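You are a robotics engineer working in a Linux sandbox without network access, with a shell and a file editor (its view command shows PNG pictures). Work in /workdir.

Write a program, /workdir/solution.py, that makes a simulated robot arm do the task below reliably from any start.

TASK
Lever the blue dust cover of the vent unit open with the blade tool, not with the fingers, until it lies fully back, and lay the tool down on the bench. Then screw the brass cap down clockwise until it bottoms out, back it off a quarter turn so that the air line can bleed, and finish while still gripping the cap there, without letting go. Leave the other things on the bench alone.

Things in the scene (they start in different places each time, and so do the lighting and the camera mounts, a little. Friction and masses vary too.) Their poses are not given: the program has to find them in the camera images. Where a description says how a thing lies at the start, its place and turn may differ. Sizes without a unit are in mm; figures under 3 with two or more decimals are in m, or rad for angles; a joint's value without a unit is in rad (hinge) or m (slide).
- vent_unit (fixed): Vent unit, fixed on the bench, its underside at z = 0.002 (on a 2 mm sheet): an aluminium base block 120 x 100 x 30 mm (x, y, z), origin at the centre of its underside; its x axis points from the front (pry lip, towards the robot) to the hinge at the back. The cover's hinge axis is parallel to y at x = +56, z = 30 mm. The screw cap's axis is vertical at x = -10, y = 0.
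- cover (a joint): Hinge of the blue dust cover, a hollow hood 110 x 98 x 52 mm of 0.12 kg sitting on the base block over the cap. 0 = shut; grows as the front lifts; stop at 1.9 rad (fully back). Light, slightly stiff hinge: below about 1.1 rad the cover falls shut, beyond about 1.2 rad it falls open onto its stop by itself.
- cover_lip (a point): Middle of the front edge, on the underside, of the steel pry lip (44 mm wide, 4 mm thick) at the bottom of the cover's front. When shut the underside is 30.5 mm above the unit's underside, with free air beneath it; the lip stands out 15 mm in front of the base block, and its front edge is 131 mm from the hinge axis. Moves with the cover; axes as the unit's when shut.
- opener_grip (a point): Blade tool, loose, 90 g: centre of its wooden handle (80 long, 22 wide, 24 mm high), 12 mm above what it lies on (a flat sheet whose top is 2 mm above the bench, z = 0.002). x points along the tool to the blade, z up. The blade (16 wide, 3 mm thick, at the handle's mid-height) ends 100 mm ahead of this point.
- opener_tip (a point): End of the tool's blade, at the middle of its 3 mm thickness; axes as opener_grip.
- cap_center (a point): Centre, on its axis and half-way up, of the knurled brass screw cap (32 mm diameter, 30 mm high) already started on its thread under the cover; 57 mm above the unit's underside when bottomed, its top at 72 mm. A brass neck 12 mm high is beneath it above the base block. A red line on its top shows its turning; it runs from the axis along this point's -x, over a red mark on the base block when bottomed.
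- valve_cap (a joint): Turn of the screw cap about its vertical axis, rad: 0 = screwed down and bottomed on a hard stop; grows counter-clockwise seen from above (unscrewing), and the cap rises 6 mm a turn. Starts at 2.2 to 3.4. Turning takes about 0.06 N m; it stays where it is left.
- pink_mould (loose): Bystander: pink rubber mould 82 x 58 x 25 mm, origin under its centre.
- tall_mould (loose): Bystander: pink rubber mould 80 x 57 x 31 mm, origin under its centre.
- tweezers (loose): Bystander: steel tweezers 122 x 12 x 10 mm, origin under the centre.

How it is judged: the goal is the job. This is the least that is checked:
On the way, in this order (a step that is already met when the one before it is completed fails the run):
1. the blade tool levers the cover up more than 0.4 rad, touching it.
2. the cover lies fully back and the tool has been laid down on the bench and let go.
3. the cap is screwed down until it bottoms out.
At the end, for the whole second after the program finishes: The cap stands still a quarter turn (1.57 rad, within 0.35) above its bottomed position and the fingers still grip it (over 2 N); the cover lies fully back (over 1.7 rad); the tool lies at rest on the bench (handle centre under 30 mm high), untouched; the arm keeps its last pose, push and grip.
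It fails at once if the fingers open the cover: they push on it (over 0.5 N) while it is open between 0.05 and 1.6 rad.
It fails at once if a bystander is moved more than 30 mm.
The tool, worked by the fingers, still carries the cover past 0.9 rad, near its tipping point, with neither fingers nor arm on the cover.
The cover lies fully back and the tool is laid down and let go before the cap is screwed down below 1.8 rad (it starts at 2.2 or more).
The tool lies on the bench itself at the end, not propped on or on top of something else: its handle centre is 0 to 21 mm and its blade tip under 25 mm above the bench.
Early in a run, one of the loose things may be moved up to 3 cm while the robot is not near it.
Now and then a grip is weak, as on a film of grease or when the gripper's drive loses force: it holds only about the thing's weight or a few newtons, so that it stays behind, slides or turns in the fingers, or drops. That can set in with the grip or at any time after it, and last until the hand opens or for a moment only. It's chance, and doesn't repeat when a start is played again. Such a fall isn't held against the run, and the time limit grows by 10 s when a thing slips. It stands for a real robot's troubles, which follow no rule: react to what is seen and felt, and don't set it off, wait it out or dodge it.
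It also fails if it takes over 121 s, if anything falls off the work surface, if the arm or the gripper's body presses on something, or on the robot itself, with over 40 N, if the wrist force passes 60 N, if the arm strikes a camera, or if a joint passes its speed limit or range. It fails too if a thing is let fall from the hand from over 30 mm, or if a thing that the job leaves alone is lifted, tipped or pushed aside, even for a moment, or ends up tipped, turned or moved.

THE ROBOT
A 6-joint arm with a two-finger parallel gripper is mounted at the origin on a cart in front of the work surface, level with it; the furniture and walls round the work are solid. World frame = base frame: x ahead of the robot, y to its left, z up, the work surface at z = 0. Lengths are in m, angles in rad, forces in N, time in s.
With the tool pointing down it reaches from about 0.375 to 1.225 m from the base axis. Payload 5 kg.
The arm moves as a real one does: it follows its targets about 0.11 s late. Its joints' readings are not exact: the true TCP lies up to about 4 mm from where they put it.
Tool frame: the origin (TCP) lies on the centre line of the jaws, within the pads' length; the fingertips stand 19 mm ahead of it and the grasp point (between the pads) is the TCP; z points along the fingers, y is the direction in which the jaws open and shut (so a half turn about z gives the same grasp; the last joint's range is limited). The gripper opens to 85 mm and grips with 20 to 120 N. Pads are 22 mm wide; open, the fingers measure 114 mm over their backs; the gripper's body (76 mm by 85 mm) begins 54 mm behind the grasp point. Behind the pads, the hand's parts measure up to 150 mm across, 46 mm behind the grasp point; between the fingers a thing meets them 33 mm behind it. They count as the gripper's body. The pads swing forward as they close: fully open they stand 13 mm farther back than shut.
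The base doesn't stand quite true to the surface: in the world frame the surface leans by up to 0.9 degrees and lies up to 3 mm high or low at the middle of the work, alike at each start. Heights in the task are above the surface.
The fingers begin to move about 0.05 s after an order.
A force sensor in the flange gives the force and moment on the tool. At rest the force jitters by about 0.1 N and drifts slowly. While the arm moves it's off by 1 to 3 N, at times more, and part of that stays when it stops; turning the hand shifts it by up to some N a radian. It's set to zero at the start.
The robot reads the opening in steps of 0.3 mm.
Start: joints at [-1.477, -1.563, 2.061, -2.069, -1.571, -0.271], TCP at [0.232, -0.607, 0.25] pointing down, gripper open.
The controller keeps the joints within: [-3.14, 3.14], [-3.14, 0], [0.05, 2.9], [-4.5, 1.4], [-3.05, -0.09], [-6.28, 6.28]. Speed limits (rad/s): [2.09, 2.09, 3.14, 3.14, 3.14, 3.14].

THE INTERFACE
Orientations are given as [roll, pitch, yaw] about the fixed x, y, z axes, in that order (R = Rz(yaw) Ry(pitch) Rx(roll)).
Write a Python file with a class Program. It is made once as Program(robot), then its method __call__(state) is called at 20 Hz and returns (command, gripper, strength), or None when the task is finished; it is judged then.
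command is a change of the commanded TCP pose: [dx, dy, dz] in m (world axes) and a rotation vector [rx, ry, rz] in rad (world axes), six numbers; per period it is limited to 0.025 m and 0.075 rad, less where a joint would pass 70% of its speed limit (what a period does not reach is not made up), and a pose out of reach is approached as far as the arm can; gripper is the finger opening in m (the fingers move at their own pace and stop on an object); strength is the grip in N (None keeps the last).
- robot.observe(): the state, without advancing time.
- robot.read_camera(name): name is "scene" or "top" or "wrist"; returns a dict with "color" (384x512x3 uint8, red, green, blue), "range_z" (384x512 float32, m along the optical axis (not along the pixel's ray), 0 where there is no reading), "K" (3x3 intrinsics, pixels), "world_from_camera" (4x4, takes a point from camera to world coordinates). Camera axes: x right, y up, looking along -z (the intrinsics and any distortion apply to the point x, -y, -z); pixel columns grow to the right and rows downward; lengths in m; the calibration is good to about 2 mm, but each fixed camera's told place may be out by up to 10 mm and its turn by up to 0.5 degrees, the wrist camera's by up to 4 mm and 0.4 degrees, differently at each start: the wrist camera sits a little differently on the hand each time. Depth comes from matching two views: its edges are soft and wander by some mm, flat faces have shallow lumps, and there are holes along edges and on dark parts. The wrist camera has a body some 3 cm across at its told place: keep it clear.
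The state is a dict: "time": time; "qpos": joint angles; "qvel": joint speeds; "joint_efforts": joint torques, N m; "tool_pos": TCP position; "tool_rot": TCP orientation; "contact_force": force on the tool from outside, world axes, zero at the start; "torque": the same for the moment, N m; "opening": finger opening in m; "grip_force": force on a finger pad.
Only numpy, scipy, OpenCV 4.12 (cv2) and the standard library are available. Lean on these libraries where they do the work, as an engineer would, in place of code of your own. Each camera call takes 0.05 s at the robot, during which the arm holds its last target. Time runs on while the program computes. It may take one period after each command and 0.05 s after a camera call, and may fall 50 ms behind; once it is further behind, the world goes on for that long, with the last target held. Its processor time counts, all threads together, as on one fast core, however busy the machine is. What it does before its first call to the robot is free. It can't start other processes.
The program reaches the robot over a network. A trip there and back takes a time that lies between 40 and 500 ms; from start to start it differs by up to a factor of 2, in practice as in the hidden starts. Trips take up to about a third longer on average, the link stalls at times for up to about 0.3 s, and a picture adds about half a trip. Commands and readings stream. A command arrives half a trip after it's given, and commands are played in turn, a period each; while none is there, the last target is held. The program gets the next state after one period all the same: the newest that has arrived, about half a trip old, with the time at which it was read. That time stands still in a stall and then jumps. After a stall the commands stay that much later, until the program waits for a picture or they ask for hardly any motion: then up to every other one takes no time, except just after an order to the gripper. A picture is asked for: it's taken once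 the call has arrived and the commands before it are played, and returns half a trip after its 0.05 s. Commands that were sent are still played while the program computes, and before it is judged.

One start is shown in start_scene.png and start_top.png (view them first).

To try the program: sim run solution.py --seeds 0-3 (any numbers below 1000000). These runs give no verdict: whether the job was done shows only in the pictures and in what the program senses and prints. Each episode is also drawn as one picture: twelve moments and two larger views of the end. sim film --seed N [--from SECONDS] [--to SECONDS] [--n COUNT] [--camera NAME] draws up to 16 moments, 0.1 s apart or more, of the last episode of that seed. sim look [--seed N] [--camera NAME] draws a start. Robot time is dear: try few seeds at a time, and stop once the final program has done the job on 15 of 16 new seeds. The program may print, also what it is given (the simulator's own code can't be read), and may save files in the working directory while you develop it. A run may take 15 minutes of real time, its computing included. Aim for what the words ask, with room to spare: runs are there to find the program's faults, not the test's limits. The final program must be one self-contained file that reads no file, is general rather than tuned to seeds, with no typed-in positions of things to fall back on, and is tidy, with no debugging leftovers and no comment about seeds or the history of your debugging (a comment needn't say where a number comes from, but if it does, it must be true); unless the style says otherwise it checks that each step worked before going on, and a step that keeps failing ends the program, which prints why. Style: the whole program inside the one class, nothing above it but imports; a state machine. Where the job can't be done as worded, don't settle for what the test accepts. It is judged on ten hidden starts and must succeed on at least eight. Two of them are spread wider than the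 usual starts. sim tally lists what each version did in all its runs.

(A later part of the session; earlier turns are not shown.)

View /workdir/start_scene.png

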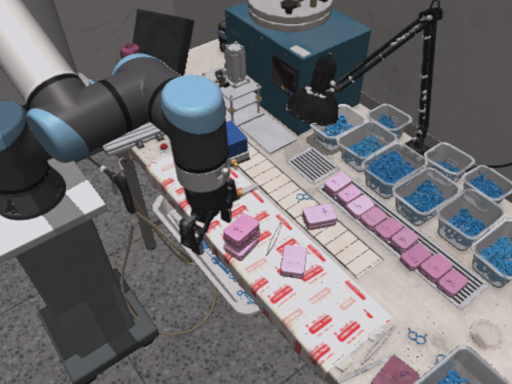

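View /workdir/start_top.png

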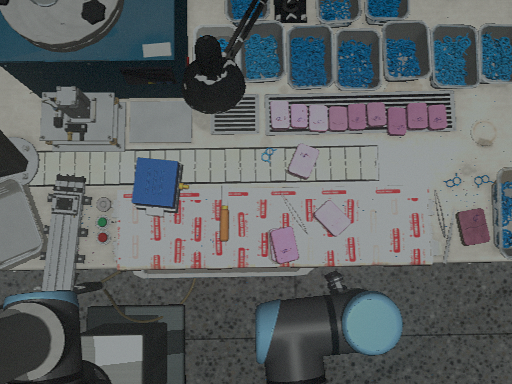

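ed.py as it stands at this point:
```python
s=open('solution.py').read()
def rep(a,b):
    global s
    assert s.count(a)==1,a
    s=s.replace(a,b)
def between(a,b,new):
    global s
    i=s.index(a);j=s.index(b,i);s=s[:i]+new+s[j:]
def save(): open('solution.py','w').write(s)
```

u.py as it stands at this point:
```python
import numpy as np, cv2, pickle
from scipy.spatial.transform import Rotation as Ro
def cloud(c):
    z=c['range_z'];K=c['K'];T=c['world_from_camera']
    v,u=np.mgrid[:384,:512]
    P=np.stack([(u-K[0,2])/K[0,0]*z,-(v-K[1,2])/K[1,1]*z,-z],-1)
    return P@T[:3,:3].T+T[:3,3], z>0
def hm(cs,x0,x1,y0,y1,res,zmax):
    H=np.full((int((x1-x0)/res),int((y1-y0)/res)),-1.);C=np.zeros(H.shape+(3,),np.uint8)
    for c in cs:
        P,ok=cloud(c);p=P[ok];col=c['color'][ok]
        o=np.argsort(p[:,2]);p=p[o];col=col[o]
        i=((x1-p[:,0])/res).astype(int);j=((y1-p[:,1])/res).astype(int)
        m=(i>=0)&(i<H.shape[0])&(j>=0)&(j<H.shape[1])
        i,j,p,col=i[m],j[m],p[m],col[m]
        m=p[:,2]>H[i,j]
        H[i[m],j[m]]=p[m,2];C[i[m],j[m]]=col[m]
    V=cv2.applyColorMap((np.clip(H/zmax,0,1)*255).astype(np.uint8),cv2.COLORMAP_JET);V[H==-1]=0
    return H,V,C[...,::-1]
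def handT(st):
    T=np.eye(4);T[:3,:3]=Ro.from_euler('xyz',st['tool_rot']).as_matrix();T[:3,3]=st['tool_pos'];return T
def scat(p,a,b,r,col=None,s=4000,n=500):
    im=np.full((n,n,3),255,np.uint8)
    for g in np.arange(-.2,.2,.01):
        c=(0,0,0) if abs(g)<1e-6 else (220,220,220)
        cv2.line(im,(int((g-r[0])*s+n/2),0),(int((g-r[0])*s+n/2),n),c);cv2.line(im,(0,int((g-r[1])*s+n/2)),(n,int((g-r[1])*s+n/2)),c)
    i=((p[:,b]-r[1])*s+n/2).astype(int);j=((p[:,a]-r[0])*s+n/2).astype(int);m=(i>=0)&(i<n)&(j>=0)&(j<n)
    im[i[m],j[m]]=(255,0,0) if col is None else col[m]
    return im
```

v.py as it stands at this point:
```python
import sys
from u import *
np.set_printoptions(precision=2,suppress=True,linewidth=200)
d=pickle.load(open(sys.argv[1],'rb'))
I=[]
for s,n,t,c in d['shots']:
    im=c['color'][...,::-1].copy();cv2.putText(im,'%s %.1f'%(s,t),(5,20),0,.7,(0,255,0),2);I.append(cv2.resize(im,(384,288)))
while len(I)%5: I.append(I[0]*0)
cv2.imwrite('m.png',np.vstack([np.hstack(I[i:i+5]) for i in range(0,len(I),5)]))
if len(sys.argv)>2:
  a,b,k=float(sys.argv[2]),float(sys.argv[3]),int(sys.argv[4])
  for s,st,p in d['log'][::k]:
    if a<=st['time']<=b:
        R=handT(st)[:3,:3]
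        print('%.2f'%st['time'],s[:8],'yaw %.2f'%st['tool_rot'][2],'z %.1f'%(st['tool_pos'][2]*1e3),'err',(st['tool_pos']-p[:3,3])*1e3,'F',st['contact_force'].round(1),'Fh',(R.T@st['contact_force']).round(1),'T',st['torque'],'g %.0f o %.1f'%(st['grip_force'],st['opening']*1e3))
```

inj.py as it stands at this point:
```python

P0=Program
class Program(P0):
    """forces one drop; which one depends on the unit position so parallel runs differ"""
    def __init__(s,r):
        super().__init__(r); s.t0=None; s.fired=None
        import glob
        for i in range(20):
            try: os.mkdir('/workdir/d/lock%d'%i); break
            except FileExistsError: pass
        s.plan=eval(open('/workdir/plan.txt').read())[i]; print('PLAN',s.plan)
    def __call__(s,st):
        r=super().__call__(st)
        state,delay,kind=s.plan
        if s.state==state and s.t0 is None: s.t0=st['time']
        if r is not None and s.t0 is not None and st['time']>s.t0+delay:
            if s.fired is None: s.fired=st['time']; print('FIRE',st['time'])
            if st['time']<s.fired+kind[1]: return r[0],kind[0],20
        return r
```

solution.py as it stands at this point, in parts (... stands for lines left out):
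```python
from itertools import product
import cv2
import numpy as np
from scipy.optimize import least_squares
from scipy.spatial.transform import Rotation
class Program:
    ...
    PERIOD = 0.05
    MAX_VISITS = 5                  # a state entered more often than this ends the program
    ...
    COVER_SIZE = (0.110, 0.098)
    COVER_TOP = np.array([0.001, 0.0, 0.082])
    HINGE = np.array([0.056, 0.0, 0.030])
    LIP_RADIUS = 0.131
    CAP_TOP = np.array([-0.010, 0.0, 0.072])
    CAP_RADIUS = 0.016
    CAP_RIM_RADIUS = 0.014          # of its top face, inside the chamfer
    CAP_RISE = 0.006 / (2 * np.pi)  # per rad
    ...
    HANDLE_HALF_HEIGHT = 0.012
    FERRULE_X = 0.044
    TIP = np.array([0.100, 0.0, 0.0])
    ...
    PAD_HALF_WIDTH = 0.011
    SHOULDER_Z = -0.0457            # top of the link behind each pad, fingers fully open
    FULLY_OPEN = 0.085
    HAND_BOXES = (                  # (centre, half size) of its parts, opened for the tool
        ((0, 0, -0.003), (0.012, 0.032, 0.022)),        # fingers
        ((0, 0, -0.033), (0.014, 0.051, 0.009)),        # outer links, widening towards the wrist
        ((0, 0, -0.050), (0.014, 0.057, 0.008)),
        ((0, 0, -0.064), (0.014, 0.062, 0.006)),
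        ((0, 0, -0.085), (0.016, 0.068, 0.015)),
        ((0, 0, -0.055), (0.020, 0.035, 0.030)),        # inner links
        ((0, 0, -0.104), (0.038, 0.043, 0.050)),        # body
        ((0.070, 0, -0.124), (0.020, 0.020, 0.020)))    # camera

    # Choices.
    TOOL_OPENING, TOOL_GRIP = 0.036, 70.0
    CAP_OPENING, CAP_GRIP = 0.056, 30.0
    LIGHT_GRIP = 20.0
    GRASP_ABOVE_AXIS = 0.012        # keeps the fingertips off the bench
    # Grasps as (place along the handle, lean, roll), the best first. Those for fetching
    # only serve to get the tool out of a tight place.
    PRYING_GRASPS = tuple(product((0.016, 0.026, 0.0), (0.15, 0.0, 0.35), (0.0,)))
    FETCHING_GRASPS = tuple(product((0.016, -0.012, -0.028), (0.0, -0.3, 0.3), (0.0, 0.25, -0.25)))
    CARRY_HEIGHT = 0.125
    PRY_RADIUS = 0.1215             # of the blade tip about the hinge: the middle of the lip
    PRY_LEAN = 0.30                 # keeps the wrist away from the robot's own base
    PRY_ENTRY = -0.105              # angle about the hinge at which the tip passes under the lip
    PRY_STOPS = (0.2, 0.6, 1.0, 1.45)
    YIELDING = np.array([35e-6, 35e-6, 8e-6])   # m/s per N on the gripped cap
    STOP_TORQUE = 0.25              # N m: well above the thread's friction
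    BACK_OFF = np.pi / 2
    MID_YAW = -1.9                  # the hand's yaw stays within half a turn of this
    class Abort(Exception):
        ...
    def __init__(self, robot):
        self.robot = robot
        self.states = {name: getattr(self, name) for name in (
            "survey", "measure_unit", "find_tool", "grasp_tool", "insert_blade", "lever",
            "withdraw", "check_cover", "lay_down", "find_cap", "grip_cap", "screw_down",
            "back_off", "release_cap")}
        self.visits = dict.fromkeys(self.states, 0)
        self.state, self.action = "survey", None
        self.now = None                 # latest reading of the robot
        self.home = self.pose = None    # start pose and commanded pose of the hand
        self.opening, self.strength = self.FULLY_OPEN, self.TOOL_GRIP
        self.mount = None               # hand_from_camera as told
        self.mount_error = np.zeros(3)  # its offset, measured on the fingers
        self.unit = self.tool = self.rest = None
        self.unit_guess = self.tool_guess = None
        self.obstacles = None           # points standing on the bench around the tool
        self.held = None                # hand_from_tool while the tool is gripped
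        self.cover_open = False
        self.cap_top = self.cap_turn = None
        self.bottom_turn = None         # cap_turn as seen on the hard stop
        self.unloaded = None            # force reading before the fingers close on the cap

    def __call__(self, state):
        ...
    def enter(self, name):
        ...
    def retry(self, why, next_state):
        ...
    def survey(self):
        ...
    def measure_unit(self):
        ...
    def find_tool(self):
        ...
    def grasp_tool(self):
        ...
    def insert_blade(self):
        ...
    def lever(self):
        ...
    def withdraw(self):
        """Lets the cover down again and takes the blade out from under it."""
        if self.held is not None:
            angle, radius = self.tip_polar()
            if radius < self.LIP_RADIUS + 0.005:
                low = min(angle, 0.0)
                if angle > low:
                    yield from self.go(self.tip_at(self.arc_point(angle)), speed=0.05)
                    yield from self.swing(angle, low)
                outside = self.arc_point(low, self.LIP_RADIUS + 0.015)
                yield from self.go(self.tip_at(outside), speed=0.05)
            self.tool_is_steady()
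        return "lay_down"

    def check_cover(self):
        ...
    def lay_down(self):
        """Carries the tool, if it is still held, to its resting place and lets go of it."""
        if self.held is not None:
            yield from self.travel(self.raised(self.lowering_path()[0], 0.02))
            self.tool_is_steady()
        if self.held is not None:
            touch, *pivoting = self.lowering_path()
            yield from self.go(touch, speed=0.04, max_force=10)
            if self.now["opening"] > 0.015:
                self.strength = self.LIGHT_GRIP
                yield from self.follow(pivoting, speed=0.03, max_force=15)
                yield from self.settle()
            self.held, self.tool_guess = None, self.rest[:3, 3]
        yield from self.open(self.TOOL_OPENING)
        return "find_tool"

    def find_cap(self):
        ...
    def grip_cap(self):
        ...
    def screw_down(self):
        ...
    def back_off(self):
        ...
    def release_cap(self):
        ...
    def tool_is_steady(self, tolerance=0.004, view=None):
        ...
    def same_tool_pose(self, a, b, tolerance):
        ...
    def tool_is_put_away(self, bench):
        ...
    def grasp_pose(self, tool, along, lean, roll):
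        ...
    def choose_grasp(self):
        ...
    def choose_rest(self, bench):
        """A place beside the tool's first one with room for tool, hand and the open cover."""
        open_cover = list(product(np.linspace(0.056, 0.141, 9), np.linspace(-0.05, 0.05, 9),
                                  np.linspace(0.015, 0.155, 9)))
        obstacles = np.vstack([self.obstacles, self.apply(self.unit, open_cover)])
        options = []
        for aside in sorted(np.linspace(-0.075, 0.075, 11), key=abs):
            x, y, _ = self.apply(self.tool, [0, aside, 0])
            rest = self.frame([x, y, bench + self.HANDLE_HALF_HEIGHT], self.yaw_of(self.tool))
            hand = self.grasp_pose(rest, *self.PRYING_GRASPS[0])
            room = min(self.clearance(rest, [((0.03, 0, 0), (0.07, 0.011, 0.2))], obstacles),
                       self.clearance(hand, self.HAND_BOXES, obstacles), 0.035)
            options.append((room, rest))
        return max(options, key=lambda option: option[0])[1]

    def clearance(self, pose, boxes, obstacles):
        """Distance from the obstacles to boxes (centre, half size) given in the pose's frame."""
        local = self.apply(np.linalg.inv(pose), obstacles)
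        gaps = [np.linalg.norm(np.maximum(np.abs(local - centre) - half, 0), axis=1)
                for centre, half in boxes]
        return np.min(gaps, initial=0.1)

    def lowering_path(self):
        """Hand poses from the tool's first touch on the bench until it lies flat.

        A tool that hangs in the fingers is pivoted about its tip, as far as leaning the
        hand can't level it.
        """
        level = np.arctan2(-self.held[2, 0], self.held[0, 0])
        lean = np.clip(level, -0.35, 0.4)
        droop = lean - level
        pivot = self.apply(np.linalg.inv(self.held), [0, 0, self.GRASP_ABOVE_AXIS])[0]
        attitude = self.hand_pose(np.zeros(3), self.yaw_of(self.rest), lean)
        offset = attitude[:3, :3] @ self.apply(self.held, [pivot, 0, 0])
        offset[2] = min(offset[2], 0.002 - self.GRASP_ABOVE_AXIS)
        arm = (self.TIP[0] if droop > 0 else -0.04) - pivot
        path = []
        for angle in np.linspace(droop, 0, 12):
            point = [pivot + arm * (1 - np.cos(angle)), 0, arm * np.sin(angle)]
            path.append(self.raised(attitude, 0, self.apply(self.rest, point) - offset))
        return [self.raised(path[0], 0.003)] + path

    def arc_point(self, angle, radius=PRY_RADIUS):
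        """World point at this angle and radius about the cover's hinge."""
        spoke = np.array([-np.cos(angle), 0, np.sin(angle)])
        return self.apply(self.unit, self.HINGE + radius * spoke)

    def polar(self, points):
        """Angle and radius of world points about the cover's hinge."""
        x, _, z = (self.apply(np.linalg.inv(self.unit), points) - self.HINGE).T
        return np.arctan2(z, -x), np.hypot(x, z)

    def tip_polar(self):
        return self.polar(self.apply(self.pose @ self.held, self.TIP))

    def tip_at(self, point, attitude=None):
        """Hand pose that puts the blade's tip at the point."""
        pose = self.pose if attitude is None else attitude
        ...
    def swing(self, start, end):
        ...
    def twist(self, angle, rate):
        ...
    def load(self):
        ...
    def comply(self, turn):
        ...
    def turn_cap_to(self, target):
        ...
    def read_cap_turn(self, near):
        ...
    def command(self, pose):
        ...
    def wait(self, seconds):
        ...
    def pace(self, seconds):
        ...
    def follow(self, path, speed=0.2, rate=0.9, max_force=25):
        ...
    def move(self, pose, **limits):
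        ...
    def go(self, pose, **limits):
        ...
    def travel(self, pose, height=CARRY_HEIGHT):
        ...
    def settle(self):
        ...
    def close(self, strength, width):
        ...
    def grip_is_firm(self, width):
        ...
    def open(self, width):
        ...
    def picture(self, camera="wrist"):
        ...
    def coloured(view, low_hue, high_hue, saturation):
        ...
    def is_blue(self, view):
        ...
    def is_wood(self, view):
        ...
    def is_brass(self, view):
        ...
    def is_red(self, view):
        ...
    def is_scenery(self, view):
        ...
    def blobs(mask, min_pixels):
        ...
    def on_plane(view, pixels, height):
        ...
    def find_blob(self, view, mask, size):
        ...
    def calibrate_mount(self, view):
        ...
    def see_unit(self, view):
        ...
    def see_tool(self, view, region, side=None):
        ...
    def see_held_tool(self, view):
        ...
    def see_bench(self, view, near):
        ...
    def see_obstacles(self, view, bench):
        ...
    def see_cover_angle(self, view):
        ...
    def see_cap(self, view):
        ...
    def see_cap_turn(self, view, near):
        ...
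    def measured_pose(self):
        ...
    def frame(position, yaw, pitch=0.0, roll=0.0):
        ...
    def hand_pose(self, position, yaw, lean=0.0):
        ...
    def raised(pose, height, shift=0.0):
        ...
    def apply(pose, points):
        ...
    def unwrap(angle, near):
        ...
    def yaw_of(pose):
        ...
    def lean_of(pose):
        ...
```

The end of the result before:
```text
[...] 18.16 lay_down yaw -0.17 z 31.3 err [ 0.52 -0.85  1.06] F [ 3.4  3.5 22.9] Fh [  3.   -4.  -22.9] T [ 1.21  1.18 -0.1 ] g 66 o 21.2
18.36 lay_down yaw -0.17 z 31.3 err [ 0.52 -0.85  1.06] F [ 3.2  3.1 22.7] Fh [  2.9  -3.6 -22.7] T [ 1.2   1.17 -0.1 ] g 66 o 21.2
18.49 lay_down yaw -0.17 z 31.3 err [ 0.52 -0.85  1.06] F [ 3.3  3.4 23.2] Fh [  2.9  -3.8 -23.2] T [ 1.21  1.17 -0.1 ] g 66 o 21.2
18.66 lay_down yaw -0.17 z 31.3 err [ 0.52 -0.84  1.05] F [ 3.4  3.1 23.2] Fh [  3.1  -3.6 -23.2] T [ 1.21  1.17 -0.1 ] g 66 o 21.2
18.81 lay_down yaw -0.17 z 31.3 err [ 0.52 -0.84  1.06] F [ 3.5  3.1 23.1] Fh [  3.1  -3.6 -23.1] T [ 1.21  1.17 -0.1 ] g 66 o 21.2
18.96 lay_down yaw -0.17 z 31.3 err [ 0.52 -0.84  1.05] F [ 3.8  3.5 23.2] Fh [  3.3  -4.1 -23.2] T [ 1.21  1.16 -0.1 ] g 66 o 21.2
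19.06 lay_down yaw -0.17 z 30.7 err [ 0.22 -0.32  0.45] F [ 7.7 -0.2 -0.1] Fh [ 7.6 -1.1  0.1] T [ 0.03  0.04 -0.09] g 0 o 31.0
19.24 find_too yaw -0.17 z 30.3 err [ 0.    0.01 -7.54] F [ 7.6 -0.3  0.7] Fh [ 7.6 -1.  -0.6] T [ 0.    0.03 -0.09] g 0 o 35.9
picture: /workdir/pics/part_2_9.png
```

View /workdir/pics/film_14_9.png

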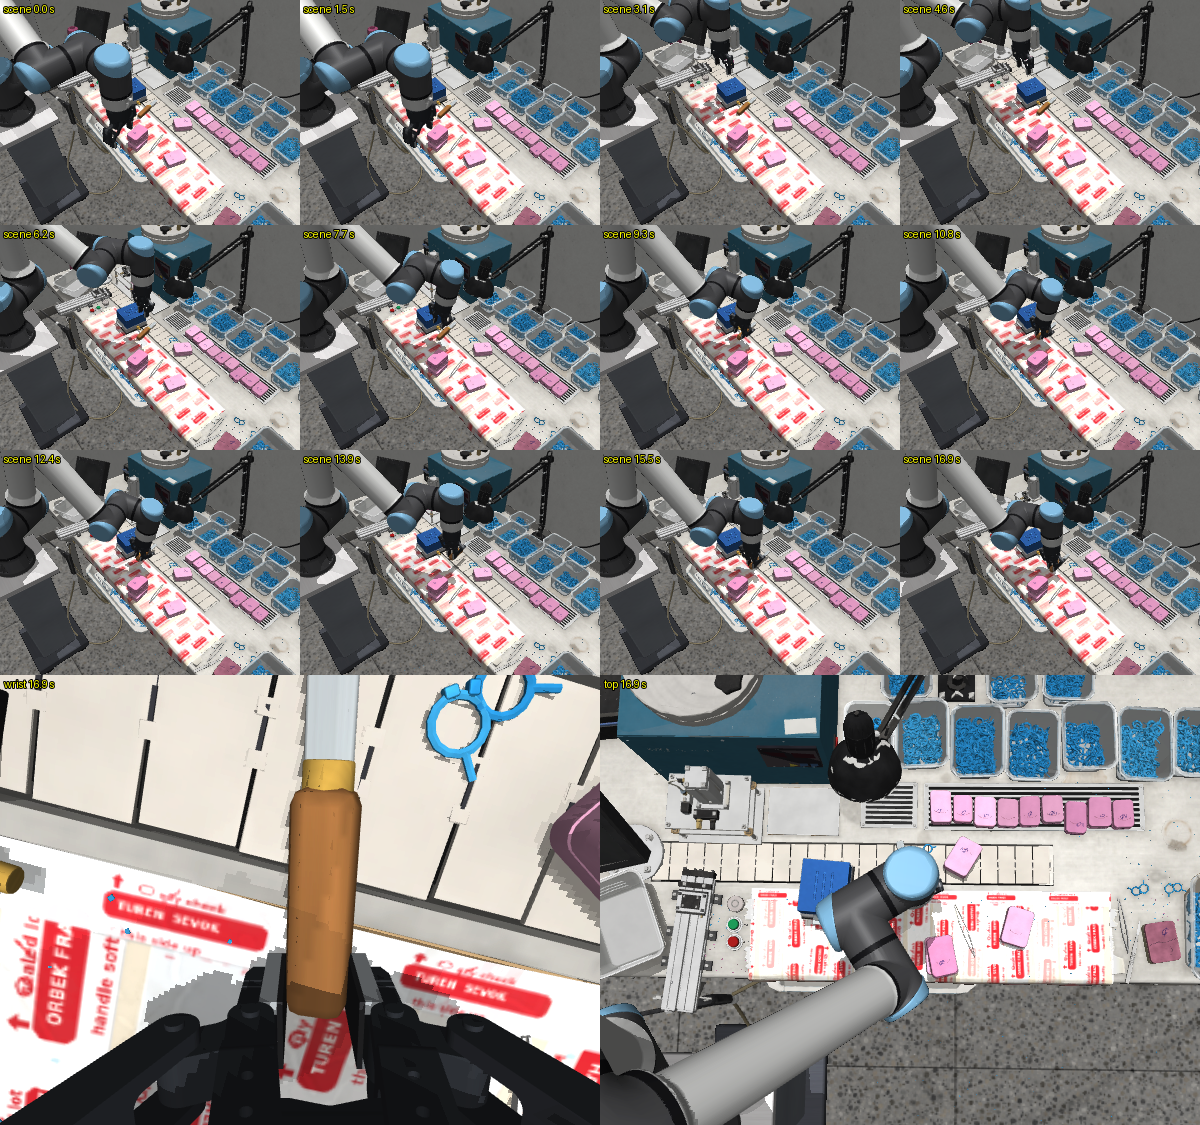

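```bash
cd /workdir; python3 - <<'E'
from ed import *
rep("    LIGHT_GRIP = 20.0\n","")
between("            touch, *pivoting =","            self.held, self.tool_guess = None, self.rest",'''            start, *pivoting = self.lowering_path()
            yield from self.go(start, speed=0.04, max_force=10)
            if pivoting and self.now["opening"] > 0.015:
                yield from self.follow(pivoting, speed=0.015, max_force=30)
                yield from self.settle()
            yield from self.touch_down()
''')
between("    def lowering_path","    def arc_point",'''    def lowering_path(self):
        """Hand poses that bring the tool level and just above its resting place.

        The hand leans as far as there is room to level a tool that has turned in the
        fingers; for the remainder the tool is pivoted about its lower end on the bench.
        """
        level = np.arctan2(-self.held[2, 0], self.held[0, 0])
        pivot = self.apply(np.linalg.inv(self.held), [0, 0, self.GRASP_ABOVE_AXIS])[0]
        for lean in np.linspace(np.clip(level, -0.6, 0.4), 0.15, 5):
            hand = self.grasp_pose(self.rest, pivot, lean, 0.0)
            if self.clearance(hand, self.HAND_BOXES, self.around_rest) > 0.008:
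                break
        hang = hand[:3, :3] @ self.apply(self.held, [pivot, 0, 0])
        hang[2] = min(hang[2], -self.GRASP_ABOVE_AXIS)
        hand[:3, 3] = self.apply(self.rest, [pivot, 0, self.TOUCH_HEIGHT]) - hang
        droop = lean - level
        arm = (self.TIP[0] if droop > 0 else -0.04) - pivot
        angles = np.linspace(droop, 0, 12) if abs(droop) > 0.02 else [0.0]
        return [self.raised(hand, arm * np.sin(a), arm * (1 - np.cos(a)) * self.rest[:3, 0])
                for a in angles]

    def touch_down(self, step=0.0012):
        """Lowers the tool until the bench is felt, in steps too small to press it hard."""
        start = self.now["contact_force"][2]
        for _ in range(round(self.TOUCH_HEIGHT / step) + 1):
            yield self.command(self.raised(self.pose, -step))
            yield from self.settle()
            if self.now["contact_force"][2] - start > 3 or self.now["opening"] < 0.015:
                return

''')
rep("    CARRY_HEIGHT =","    TOUCH_HEIGHT = 0.006            # from here down, the bench is found by feel\n    CARRY_HEIGHT =")
rep('''        obstacles = np.vstack([self.obstacles, self.apply(self.unit, open_cover)])
''','''        self.around_rest = np.vstack([self.obstacles, self.apply(self.unit, open_cover)])
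''')
between("            room = min(self.clearance(rest","            options.append((room, rest))",'''            above_tool = [((0.03, 0, 0), (0.07, 0.011, 0.2))]
            room = min(self.clearance(rest, above_tool, self.around_rest),
                       self.clearance(hand, self.HAND_BOXES, self.around_rest), 0.035)
''')
rep("        self.held = None                #","        self.around_rest = None         # the same around its resting place\n        self.held = None                #")
rep("low = min(angle, 0.0)","low = np.clip(angle, self.PRY_ENTRY, 0.0)")
save()
E
cat > inj3.py <<'E'

P0=Program
class Program(P0):
    """forces the tool to turn in the fingers during levering by a barely closed grip"""
    def __init__(s,r):
        super().__init__(r); s.t0=None; s.fired=None
        for i in range(20):
            try: os.mkdir('/workdir/d/lock%d'%i); break
            except FileExistsError: pass
        s.plan=eval(open('/workdir/plan.txt').read())[i]; print('PLAN',s.plan)
    def __call__(s,st):
        r=super().__call__(st)
        state,delay,kind=s.plan
        if s.state==state and s.t0 is None: s.t0=st['time']
        if r is not None and s.t0 is not None and st['time']>s.t0+delay:
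            if s.fired is None: s.fired=st['time']; print('FIRE',st['time'])
            if st['time']<s.fired+kind[1]: return r[0],kind[0],20
        return r
E
python3 mk.py;  sim run dbg.py --seeds 9 | grep -v see_held_tool.*6[89],
echo "[('lever',1.6,(.0219,1.2)),('lever',1.6,(.0222,.8)),('check_cover',1.2,(.035,.5))]" > plan.txt
rm -rf d/lock*; python3 mk.py inj3.py; sim run dbg.py --seeds 10-12
```

```text
seed 9: ran (76.77 s, 0.12 s of it while the program computed)
  peaks (forces smoothed over 0.04 s; joint_speed as a share of its limit): {'wrist_N': 18.77, 'joint_speed': 0.35}
  printed:
    0.0 survey 
    0.2 measure_unit 
       3.2 calibrate_mount [-0.0006  0.0021 -0.0019]
       3.2 see_unit (array([ 0.5   , -0.259 , -0.0034]), -0.083)
    3.2 find_tool 
    5.5 grasp_tool (array([ 0.4962, -0.3611,  0.0092]), 0.25, -0.001, (0.0158095910006649, False), array([-2.8916,  0.    ,  0.2524]), array([ 0.515 , -0.4338,  0.0088]))
       11.4 see_held_tool (array([0.1281, 0.0013, 0.0193]), -0.007, 65, 0.0215)
    11.4 lay_down 
       14.5 see_held_tool (array([0.1281, 0.0013, 0.0193]), -0.007, 65, 0.0215)
    18.7 find_tool 
    20.5 grasp_tool (array([ 0.5164, -0.4362,  0.0094]), 0.22, 0.036, (0.03623113513777164, True), array([3.1416, 0.15  , 0.2209]), array([ 0.515 , -0.4338,  0.0088]))
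    26.4 insert_blade 
    33.6 lever 
    40.8 check_cover 
       42.9 see_cover_angle 1.922
    42.9 lay_down 
    51.1 find_tool 
    53.0 find_cap (array([ 0.5158, -0.4342,  0.0094]), 0.26, 0.036, (0.03990797583262562, True), array([3.1416, 0.15  , 0.2626]), array([ 0.515 , -0.4338,  0.0088]))
       57.2 see_cap (array([ 0.4887, -0.2586,  0.0708]), array([-0.0113, -0.0005,  0.0741]))
       57.2 see_cap_turn 2.233
    57.2 grip_cap 
    61.6 screw_down 
       65.9 see_cap_turn 0.196
       68.9 see_cap_turn -0.025
    68.9 back_off 
       72.8 see_cap_turn 1.501
       74.2 see_cap_turn 1.546
    Done: cover open, tool laid down, cap held a quarter turn above its stop.
    /workdir/d/r_2194354.pkl
seed 9 drawn, picture: /workdir/pics/film_15_9.png
1 run
seed 10: ran (89.17 s, 0.07 s of it while the program computed)
  peaks (forces smoothed over 0.04 s; joint_speed as a share of its limit): {'wrist_N': 14.21, 'joint_speed': 0.39}
  printed:
    PLAN ('lever', 1.6, (0.0219, 1.2))
    0.0 survey 
    0.3 measure_unit 
       3.2 calibrate_mount [-0.0024 -0.0017  0.0006]
       3.2 see_unit (array([ 0.5188, -0.204 , -0.0026]), -0.223)
    3.2 find_tool 
    5.7 grasp_tool (array([ 0.4429, -0.4037,  0.0107]), -0.1, 0.003, (0.04236893272471974, True), array([ 3.1416,  0.15  , -0.1027]), array([ 0.4429, -0.4037,  0.0108]))
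       11.3 see_held_tool (array([ 0.0853, -0.    ,  0.0006]), 0.141, 69, 0.0204)
    11.3 insert_blade 
       15.2 see_held_tool (array([ 0.0851, -0.0001,  0.0005]), 0.143, 69, 0.0204)
    18.1 lever 
       19.4 see_held_tool (array([ 0.0853, -0.0001,  0.0005]), 0.142, 69, 0.0204)
    FIRE 19.825
       21.2 see_held_tool (array([ 0.0854, -0.0001,  0.0009]), 0.137, 4, 0.022)
    21.2 s, lever: the tool slipped
    21.2 withdraw 
       24.9 see_held_tool (array([ 0.0852, -0.0001,  0.0006]), 0.141, 69, 0.0204)
    24.9 lay_down 
       28.9 see_held_tool (array([ 0.0854, -0.0001,  0.0007]), 0.14, 69, 0.0204)
    33.9 find_tool 
    35.6 grasp_tool (array([ 0.4423, -0.4028,  0.0109]), -0.1, 0.002, (0.042661198953795866, True), array([ 3.1416,  0.15  , -0.0981]), array([ 0.4429, -0.4037,  0.0108]))
       41.1 see_held_tool (array([ 0.0853, -0.0001,  0.0006]), 0.142, 70, 0.0204)
    41.1 insert_blade 
       44.9 see_held_tool (array([ 0.0854, -0.0001,  0.0007]), 0.141, 69, 0.0204)
    47.8 lever 
       49.1 see_held_tool (array([ 0.0855, -0.0001,  0.0005]), 0.142, 69, 0.0204)
       50.9 see_held_tool (array([ 0.0853, -0.0002,  0.0003]), 0.145, 69, 0.0204)
       52.7 see_held_tool (array([ 0.0853, -0.0001,  0.0003]), 0.145, 69, 0.0204)
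       54.6 see_held_tool (array([ 0.0853, -0.0002,  0.0003]), 0.145, 69, 0.0204)
    54.6 check_cover 
       56.5 see_cover_angle 1.917
       56.5 see_held_tool (array([ 0.0853, -0.0002,  0.0007]), 0.141, 69, 0.0204)
    56.5 lay_down 
       59.6 see_held_tool (array([ 0.0854, -0.0002,  0.0006]), 0.142, 69, 0.0204)
    64.5 find_tool 
    66.3 find_cap (array([ 0.4425, -0.403 ,  0.0109]), -0.09, 0.001, (0.042533260278121904, True), array([ 3.1416,  0.15  , -0.0947]), array([ 0.4429, -0.4037,  0.0108]))
       70.3 see_cap (array([ 0.5096, -0.2027,  0.0716]), array([-0.0093, -0.0007,  0.0742]))
       70.3 see_cap_turn 2.715
    70.3 grip_cap 
    73.7 screw_down 
       78.7 see_cap_turn 0.2
       81.5 see_cap_turn -0.017
    81.5 back_off 
       85.4 see_cap_turn 1.508
       86.8 see_cap_turn 1.556
    Done: cover open, tool laid down, cap held a quarter turn above its stop.
    /workdir/d/r_2195487.pkl
seed 11: ran (100.05 s, 0.12 s of it while the program computed)
  peaks (forces smoothed over 0.04 s; joint_speed as a share of its limit): {'wrist_N': 28.22, 'joint_speed': 0.38}
  printed:
    PLAN ('lever', 1.6, (0.0222, 0.8))
    0.0 survey 
    0.2 measure_unit 
       3.4 calibrate_mount [-0.0034  0.0017  0.0004]
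       3.4 see_unit (array([ 0.4886, -0.2305, -0.0031]), -0.43)
    3.4 find_tool 
    5.8 grasp_tool (array([ 0.4042, -0.3232,  0.0098]), -0.14, 0.002, (0.006406774711732061, True), array([ 3.1416,  0.    , -0.1413]), array([ 0.3979, -0.3677,  0.0101]))
       11.9 see_held_tool (array([ 0.1123, -0.    ,  0.0129]), -0.004, 68, 0.0204)
    11.9 lay_down 
       15.0 see_held_tool (array([ 0.1123, -0.0001,  0.013 ]), -0.005, 68, 0.0204)
    20.9 find_tool 
    22.7 grasp_tool (array([ 0.398 , -0.3684,  0.01  ]), -0.14, 0.004, (0.03778009099061784, True), array([ 3.1416,  0.15  , -0.1422]), array([ 0.3979, -0.3677,  0.0101]))
       28.7 see_held_tool (array([0.0853, 0.0001, 0.0004]), 0.142, 69, 0.0204)
    28.7 insert_blade 
       32.6 see_held_tool (array([0.0853, 0.0001, 0.0003]), 0.143, 69, 0.0204)
    35.8 lever 
       37.1 see_held_tool (array([ 0.0853, -0.    ,  0.0004]), 0.141, 69, 0.0204)
    FIRE 37.6583
    39.1 s, lever: the tool slipped
    39.1 withdraw 
    39.1 lay_down 
    39.7 find_tool 
    41.4 grasp_tool (array([ 0.3299, -0.1701,  0.0087]), -0.01, 0.008, (0.029038026356905777, True), array([ 3.1416,  0.15  , -0.0086]), array([ 0.3979, -0.3677,  0.0101]))
       47.5 see_held_tool (array([ 0.0854, -0.0001,  0.0006]), 0.141, 68, 0.0204)
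    47.5 insert_blade 
       50.8 see_held_tool (array([0.0853, 0.    , 0.0003]), 0.143, 68, 0.0204)
    54.1 lever 
       55.5 see_held_tool (array([0.0853, 0.    , 0.0005]), 0.14, 68, 0.0204)
       57.5 see_held_tool (array([ 0.0853, -0.0001,  0.0004]), 0.142, 69, 0.0204)
       59.5 see_held_tool (array([0.0854, 0.    , 0.0005]), 0.14, 69, 0.0204)
       61.6 see_held_tool (array([0.0855, 0.    , 0.0004]), 0.142, 69, 0.0204)
    61.6 check_cover 
       63.8 see_cover_angle 1.914
       63.8 see_held_tool (array([ 0.0854, -0.0001,  0.0003]), 0.143, 69, 0.0204)
    63.8 lay_down 
       66.8 see_held_tool (array([0.0854, 0.    , 0.0004]), 0.143, 69, 0.0204)
    72.6 find_tool 
    74.4 find_cap (array([ 0.3975, -0.3684,  0.0101]), -0.15, 0.005, (0.04201981818181364, True), array([ 3.1416,  0.15  , -0.1465]), array([ 0.3979, -0.3677,  0.0101]))
       78.7 see_cap (array([ 0.4791, -0.2259,  0.0721]), array([-0.0106,  0.0003,  0.0752]))
       78.7 see_cap_turn 3.336
    78.7 grip_cap 
    82.7 screw_down 
       88.8 see_cap_turn 0.202
       91.9 see_cap_turn -0.031
    91.9 back_off 
       95.9 see_cap_turn 1.5
       97.4 see_cap_turn 1.54
    Done: cover open, tool laid down, cap held a quarter turn above its stop.
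    /workdir/d/r_2195603.pkl
seed 12: ran (56.4 s, 0.05 s of it while the program computed)
  peaks (forces smoothed over 0.04 s; joint_speed as a share of its limit): {'wrist_N': 13.55, 'joint_speed': 0.38}
  printed:
    PLAN ('check_cover', 1.2, (0.035, 0.5))
    0.0 survey 
    0.2 measure_unit 
       3.6 calibrate_mount [ 0.0011  0.0004 -0.0033]
       3.6 see_unit (array([ 0.4912, -0.1775, -0.0036]), -0.307)
    3.6 find_tool 
    6.1 grasp_tool (array([ 0.404 , -0.3637,  0.0099]), -0.22, -0.004, (0.04518609802078077, True), array([ 3.1416,  0.15  , -0.2224]), array([ 0.404 , -0.3637,  0.0101]))
       12.0 see_held_tool (array([ 0.0853, -0.0002,  0.0002]), 0.143, 68, 0.0204)
    12.0 insert_blade 
       15.9 see_held_tool (array([ 0.0852, -0.0001,  0.0001]), 0.144, 68, 0.0204)
    18.9 lever 
       20.2 see_held_tool (array([ 0.0853, -0.0001,  0.0003]), 0.141, 68, 0.0204)
       22.2 see_held_tool (array([ 0.0856, -0.    ,  0.0004]), 0.14, 68, 0.0204)
       24.1 see_held_tool (array([ 0.0855, -0.0001,  0.0001]), 0.144, 69, 0.0204)
       26.1 see_held_tool (array([ 0.0852, -0.0002,  0.0003]), 0.142, 69, 0.0204)
    26.1 check_cover 
    FIRE 27.3
       28.1 see_cover_angle 1.929
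       28.1 see_held_tool None
    28.1 lay_down 
    28.1 find_tool 
    29.7 find_tool 
    31.4 find_cap (array([ 0.3276, -0.1597,  0.0064]), -2.98, -0.006, (0.08231974624627462, True), array([-3.1416,  0.15  , -2.9751]), array([ 0.404 , -0.3637,  0.0101]))
       35.7 see_cap (array([ 0.482 , -0.1752,  0.0716]), array([-0.0095, -0.0006,  0.0751]))
       35.7 see_cap_turn 3.272
    35.7 grip_cap 
    39.5 screw_down 
       45.5 see_cap_turn 0.203
       48.6 see_cap_turn -0.019
    48.6 back_off 
       52.5 see_cap_turn 1.496
       53.9 see_cap_turn 1.563
    Done: cover open, tool laid down, cap held a quarter turn above its stop.
    /workdir/d/r_2195138.pkl
seed 10 drawn, picture: /workdir/pics/film_18_10.png
seed 11 drawn, picture: /workdir/pics/film_18_11.png
seed 12 drawn, picture: /workdir/pics/film_18_12.png
3 run
```

View /workdir/pics/film_18_12.png

View /workdir/pics/film_15_9.png

```bash
cd /workdir; python3 - <<'E'
from u import *
for f in ('2195603','2194354'):
  d=pickle.load(open(f'd/r_{f}.pkl','rb'))
  L=d['log'];F=np.array([l[1]['contact_force'] for l in L])
  last=None
  for i,(s,st,p) in enumerate(L):
    if i>20 and np.linalg.norm(F[i]-F[i-15])>9 and (last is None or st['time']-last>.3): last=st['time'];print(f,s,round(st['time'],1),F[i].round(1),F[i-15].round(1),st['tool_pos'].round(3))
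E
python3 v.py d/r_2195603.pkl 67 73 4 | cut -c1-150
```

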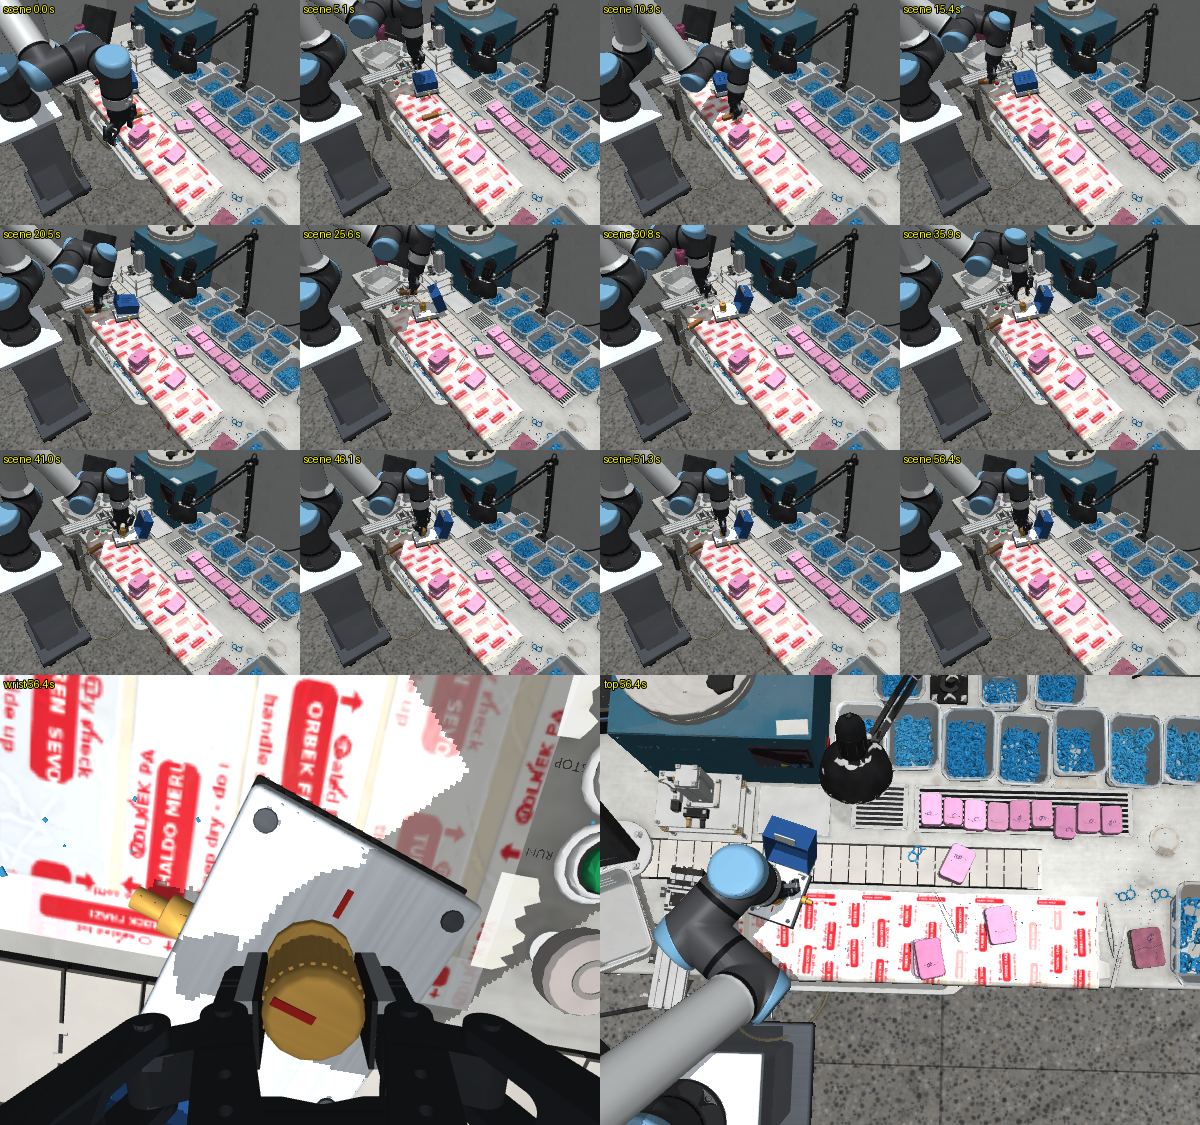

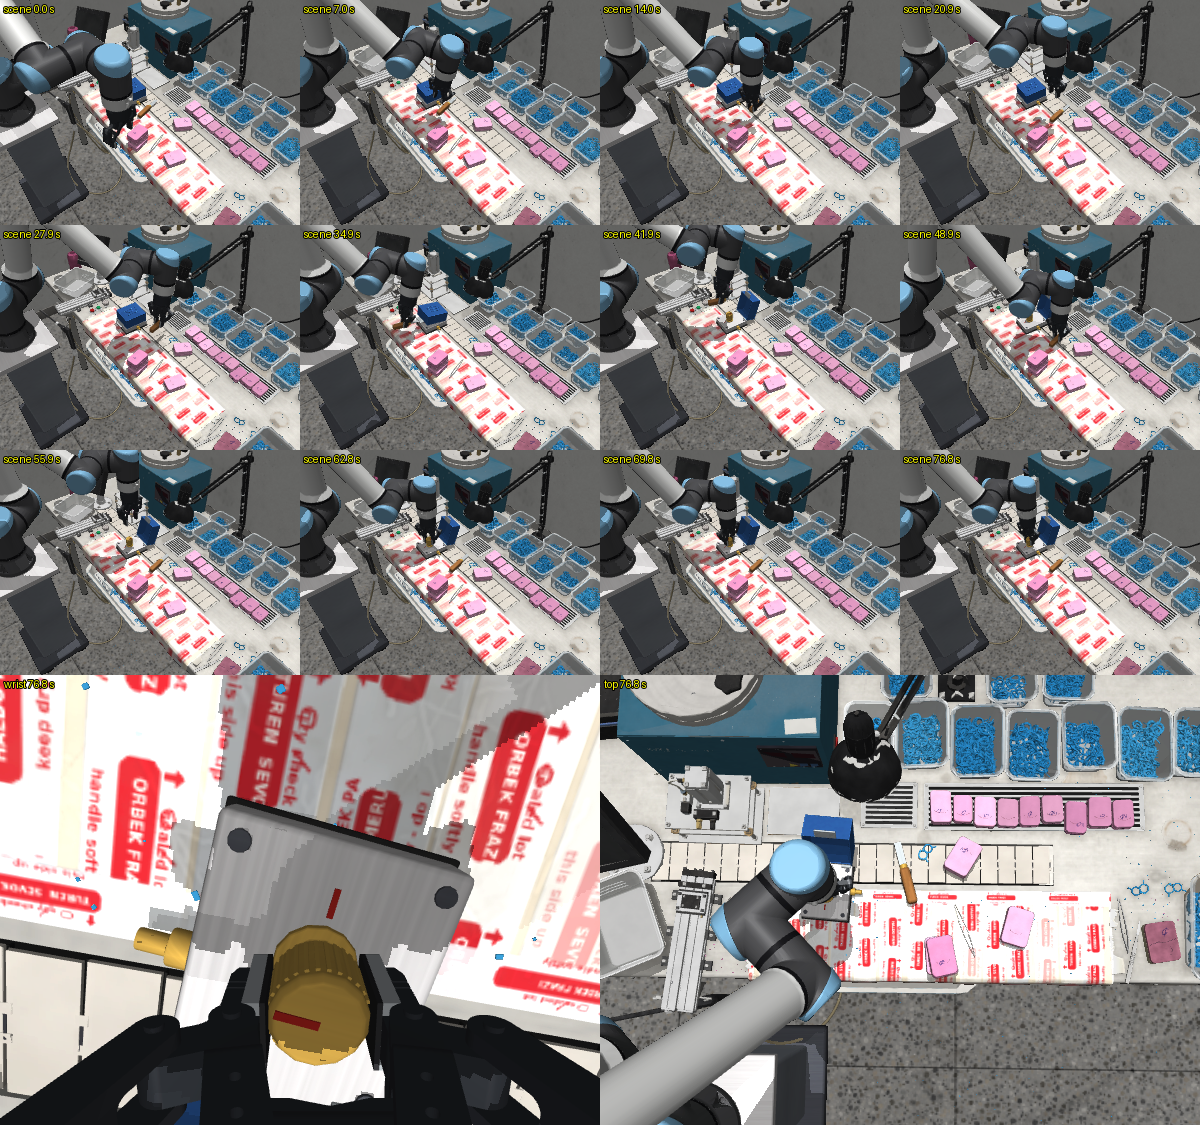

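```text
2195603 grasp_tool 10.7 [ 0.4  4.6 18.8] [2.3 0.9 1.2] [ 0.392 -0.321  0.022]
2195603 grasp_tool 11.4 [ 3.1  0.7 -0.5] [ 0.4  4.6 18.8] [ 0.392 -0.321  0.022]
2195603 lay_down 19.6 [-0.1  4.5 17.6] [ 3.4  1.2 -0.5] [ 0.386 -0.366  0.022]
2195603 lay_down 19.9 [-1.3  5.7 24.6] [ 2.9  1.1 -0.4] [ 0.386 -0.367  0.022]
2195603 lay_down 20.2 [-1.2  5.5 24.6] [ 3.4  1.2 -0.4] [ 0.386 -0.367  0.022]
2195603 lay_down 20.8 [2.7 1.  0.5] [-1.1  5.7 24.2] [ 0.386 -0.366  0.022]
2195603 find_tool 21.2 [2.4 0.9 0.6] [-1.2  5.1 24.3] [ 0.386 -0.366  0.021]
2195603 find_tool 21.5 [ 2.4 -0.3 -2. ] [-1.2  5.9 24.3] [ 0.386 -0.366  0.031]
2195603 grasp_tool 27.6 [ 3.5  3.3 16.6] [ 3.9  1.1 -0.4] [ 0.414 -0.371  0.022]
2195603 grasp_tool 28.3 [ 3.2  1.1 -1.3] [ 3.5  3.3 16.6] [ 0.414 -0.371  0.023]
2195603 grasp_tool 46.4 [2.4 2.4 9. ] [ 3.9  1.  -0.1] [ 0.346 -0.17   0.021]
2195603 grasp_tool 46.7 [2.5 2.4 9. ] [3.5 1.  0.1] [ 0.346 -0.17   0.021]
2195603 grasp_tool 47.1 [ 3.7  1.1 -0.9] [2.4 2.4 9. ] [ 0.346 -0.17   0.023]
2195603 insert_blade 47.5 [ 3.5  1.6 -1.2] [2.5 2.2 8.7] [ 0.346 -0.17   0.031]
2195603 insert_blade 48.0 [ 4.2  1.2 -1.8] [2.8 2.5 8.8] [ 0.346 -0.17   0.032]
2195603 lay_down 71.2 [-1.1  6.5 24.9] [ 3.4  0.8 -0.3] [ 0.413 -0.37   0.022]
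2195603 lay_down 71.5 [-1.9  7.  27.2] [ 3.8  0.9 -0.4] [ 0.414 -0.371  0.022]
2195603 lay_down 71.9 [-2.   6.5 27.1] [3.5 1.  1.1] [ 0.414 -0.371  0.022]
2195603 lay_down 72.5 [2.8 0.6 0.1] [-1.6  6.8 26.9] [ 0.414 -0.371  0.022]
2195603 find_tool 72.8 [3.8 0.8 0.2] [-1.8  6.7 27.4] [ 0.413 -0.37   0.021]
2195603 find_tool 73.1 [ 3.8  0.9 -1.1] [-1.6  6.8 27.1] [ 0.413 -0.37   0.027]
2194354 grasp_tool 10.2 [-6.2  6.9 19.7] [-2.8  4.8  0.6] [ 0.469 -0.368  0.028]
2194354 grasp_tool 10.6 [-4.3  5.6 10.3] [-2.3  4.5  1.1] [ 0.469 -0.369  0.028]
2194354 grasp_tool 11.0 [-2.8  4.6 -0.2] [-6.2  6.9 19.7] [ 0.469 -0.368  0.029]
2194354 grasp_tool 11.3 [-2.8  4.3 -0.6] [-4.3  5.6 10.3] [ 0.469 -0.368  0.038]
2194354 lay_down 11.9 [-2.4  4.6 -1. ] [-4.3  5.5 10.1] [ 0.469 -0.368  0.039]
2194354 lay_down 17.4 [-6.2  8.4 14.5] [-2.7  4.9 -1.2] [ 0.487 -0.44   0.03 ]
2194354 lay_down 17.7 [-7.3  9.3 17.9] [-2.7  4.5 -1.5] [ 0.488 -0.44   0.03 ]
2194354 lay_down 18.0 [-7.4  9.3 17.7] [-2.8  5.   0.3] [ 0.488 -0.44   0.03 ]
2194354 lay_down 18.6 [-3.3  4.9 10.2] [-7.2  9.2 17.7] [ 0.488 -0.44   0.03 ]
2194354 find_tool 18.9 [-2.5  5.1  0.4] [-7.2  9.2 17.6] [ 0.487 -0.44   0.03 ]
2194354 find_tool 19.2 [-3.2  3.6 -2.4] [-7.4  9.1 17.8] [ 0.487 -0.439  0.037]
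2194354 lay_down 49.8 [-4.3  9.  12. ] [-2.7  5.  -1.4] [ 0.53  -0.43   0.022]
2194354 lay_down 50.1 [-6.5 10.3 16.9] [-3.2  4.9 -1.2] [ 0.53  -0.43   0.022]
2194354 lay_down 50.4 [-6.4 10.  17.2] [-2.9  4.9 -1. ] [ 0.53  -0.43   0.022]
2194354 lay_down 51.1 [-2.5  5.1 -0.2] [-6.4 10.2 17.1] [ 0.53  -0.43   0.021]
2194354 find_tool 51.4 [-2.8  4.9 -0.2] [-6.5 10.  17. ] [ 0.53  -0.43   0.021]
2194354 find_tool 51.7 [-2.4  5.  -1.6] [-6.5  9.8 16.7] [ 0.53  -0.43   0.036]
2194354 grip_cap 61.4 [ 2.1 -7.2  6.8] [-3.6 -2.6  0.3] [ 0.489 -0.259  0.059]
67.42 lay_down yaw -0.14 z 48.5 err [-0.03  0.03  4.36] F [ 3.5  1.  -0.5] Fh [ 3.4 -1.5  0. ] T [-0.05 -0.31  0.01] g 69 o 20.4
67.62 lay_down yaw -0.14 z 48.4 err [-0.02 -0.01 13.44] F [3.5 0.6 0.3] Fh [ 3.3 -1.1 -0.7] T [-0.05 -0.31  0.01] g 69 o 20.4
67.83 lay_down yaw -0.14 z 45.7 err [ 0.01 -0.06 16.39] F [ 3.1 -0.1  0.4] Fh [ 3.  -0.4 -0.9] T [-0.05 -0.31  0.01] g 69 o 20.4
68.03 lay_down yaw -0.14 z 38.1 err [-0.01 -0.03  9.53] F [ 3.9  1.3 -0.8] Fh [ 3.8 -1.9  0.3] T [-0.05 -0.32  0.01] g 69 o 20.4
68.24 lay_down yaw -0.14 z 30.6 err [-0.07  0.08  2.08] F [ 3.3  0.9 -0.4] Fh [ 3.2 -1.4 -0. ] T [-0.06 -0.33  0.01] g 69 o 20.4
68.44 lay_down yaw -0.14 z 28.6 err [-0.06  0.08  1.24] F [ 3.8  0.7 -0.3] Fh [ 3.7 -1.3 -0.3] T [-0.06 -0.32  0.  ] g 69 o 20.4
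68.61 lay_down yaw -0.14 z 28.5 err [-0.04  0.06  1.15] F [ 4.   0.8 -0.4] Fh [ 3.9 -1.3 -0.1] T [-0.05 -0.31  0.01] g 69 o 20.4
68.83 lay_down yaw -0.14 z 27.8 err [-0.01  0.03  1.63] F [ 3.   0.3 -0.5] Fh [ 3.  -0.8  0.1] T [-0.05 -0.32  0.01] g 69 o 20.4
69.03 lay_down yaw -0.14 z 27.3 err [-0.04  0.07  1.15] F [ 3.4  0.7 -0.4] Fh [ 3.3 -1.1 -0.1] T [-0.05 -0.31  0.01] g 69 o 20.4
69.23 lay_down yaw -0.14 z 27.1 err [-0.    0.02  0.89] F [ 3.4  1.2 -0.4] Fh [ 3.3 -1.6 -0. ] T [-0.06 -0.32  0.01] g 69 o 20.4
69.43 lay_down yaw -0.14 z 26.1 err [-0.04  0.07  1.17] F [ 3.7  0.4 -0.7] Fh [ 3.7 -0.9  0.2] T [-0.05 -0.32 -0.  ] g 69 o 20.4
69.64 lay_down yaw -0.14 z 26.1 err [-0.04  0.06  1.15] F [ 3.8  0.3 -0.7] Fh [ 3.8 -0.9  0.2] T [-0.05 -0.31  0.  ] g 69 o 20.4
69.79 lay_down yaw -0.14 z 25.3 err [-0.02  0.05  1.57] F [ 3.7  0.8 -0.9] Fh [ 3.6 -1.3  0.3] T [-0.05 -0.32 -0.  ] g 69 o 20.4
69.99 lay_down yaw -0.14 z 24.9 err [-0.04  0.07  1.15] F [ 3.4  0.3 -0. ] Fh [ 3.3 -0.7 -0.4] T [-0.05 -0.33  0.01] g 69 o 20.4
70.24 lay_down yaw -0.14 z 24.6 err [-0.    0.02  0.81] F [ 3.8  0.4 -0.3] Fh [ 3.7 -0.9 -0.3] T [-0.05 -0.32  0.  ] g 69 o 20.4
70.43 lay_down yaw -0.14 z 23.7 err [-0.04  0.07  1.17] F [ 3.6  0.8 -0.6] Fh [ 3.5 -1.3  0.2] T [-0.05 -0.32 -0.  ] g 69 o 20.4
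70.63 lay_down yaw -0.14 z 23.7 err [-0.03  0.05  1.16] F [ 3.7  0.6 -0.2] Fh [ 3.6 -1.1 -0.3] T [-0.04 -0.32  0.  ] g 69 o 20.4
70.83 lay_down yaw -0.14 z 22.7 err [-0.04  0.07  1.35] F [ 3.4  1.  -0.4] Fh [ 3.3 -1.4 -0.1] T [-0.05 -0.32  0.01] g 69 o 20.4
71.03 lay_down yaw -0.14 z 22.6 err [-0.02  0.02  1.2 ] F [3.6 0.9 1.3] Fh [ 3.2 -1.4 -1.8] T [ 0.1  -0.12 -0.04] g 69 o 20.4
71.24 lay_down yaw -0.14 z 22.2 err [ 0.1  -0.25  0.83] F [-1.1  6.5 24.9] Fh [ -5.6  -6.2 -24.4] T [ 1.76  2.17 -0.25] g 72 o 20.4
71.42 lay_down yaw -0.14 z 22.2 err [ 0.28 -0.67  0.81] F [-2.1  7.  26.7] Fh [ -6.8  -6.6 -26. ] T [ 1.84  2.52 -0.25] g 73 o 20.4
71.64 lay_down yaw -0.14 z 22.2 err [ 0.28 -0.67  0.81] F [-1.8  6.6 27.6] Fh [ -6.6  -6.2 -26.9] T [ 1.86  2.53 -0.26] g 73 o 20.4
71.84 lay_down yaw -0.14 z 22.2 err [ 0.29 -0.68  0.82] F [-1.9  7.  26.9] Fh [ -6.7  -6.7 -26.2] T [ 1.86  2.53 -0.26] g 73 o 20.4
72.03 lay_down yaw -0.14 z 22.2 err [ 0.28 -0.68  0.81] F [-1.8  6.7 27.4] Fh [ -6.6  -6.3 -26.8] T [ 1.86  2.53 -0.25] g 73 o 20.4
72.24 lay_down yaw -0.14 z 22.2 err [ 0.28 -0.68  0.81] F [-1.7  6.7 27.4] Fh [ -6.5  -6.3 -26.8] T [ 1.87  2.53 -0.25] g 73 o 20.4
72.43 lay_down yaw -0.14 z 22.2 err [ 0.28 -0.68  0.82] F [-2.   6.8 27.2] Fh [ -6.8  -6.4 -26.5] T [ 1.86  2.53 -0.26] g 73 o 20.4
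72.63 find_too yaw -0.14 z 21.4 err [-0.    0.   -3.22] F [3.6 0.9 0.3] Fh [ 3.3 -1.4 -0.8] T [-0.05 -0.28  0.01] g 0 o 35.9
72.83 find_too yaw -0.14 z 21.4 err [ -0.01   0.   -29.15] F [3.5 0.8 0.1] Fh [ 3.3 -1.3 -0.5] T [-0.04 -0.28  0.  ] g 0 o 35.9
```

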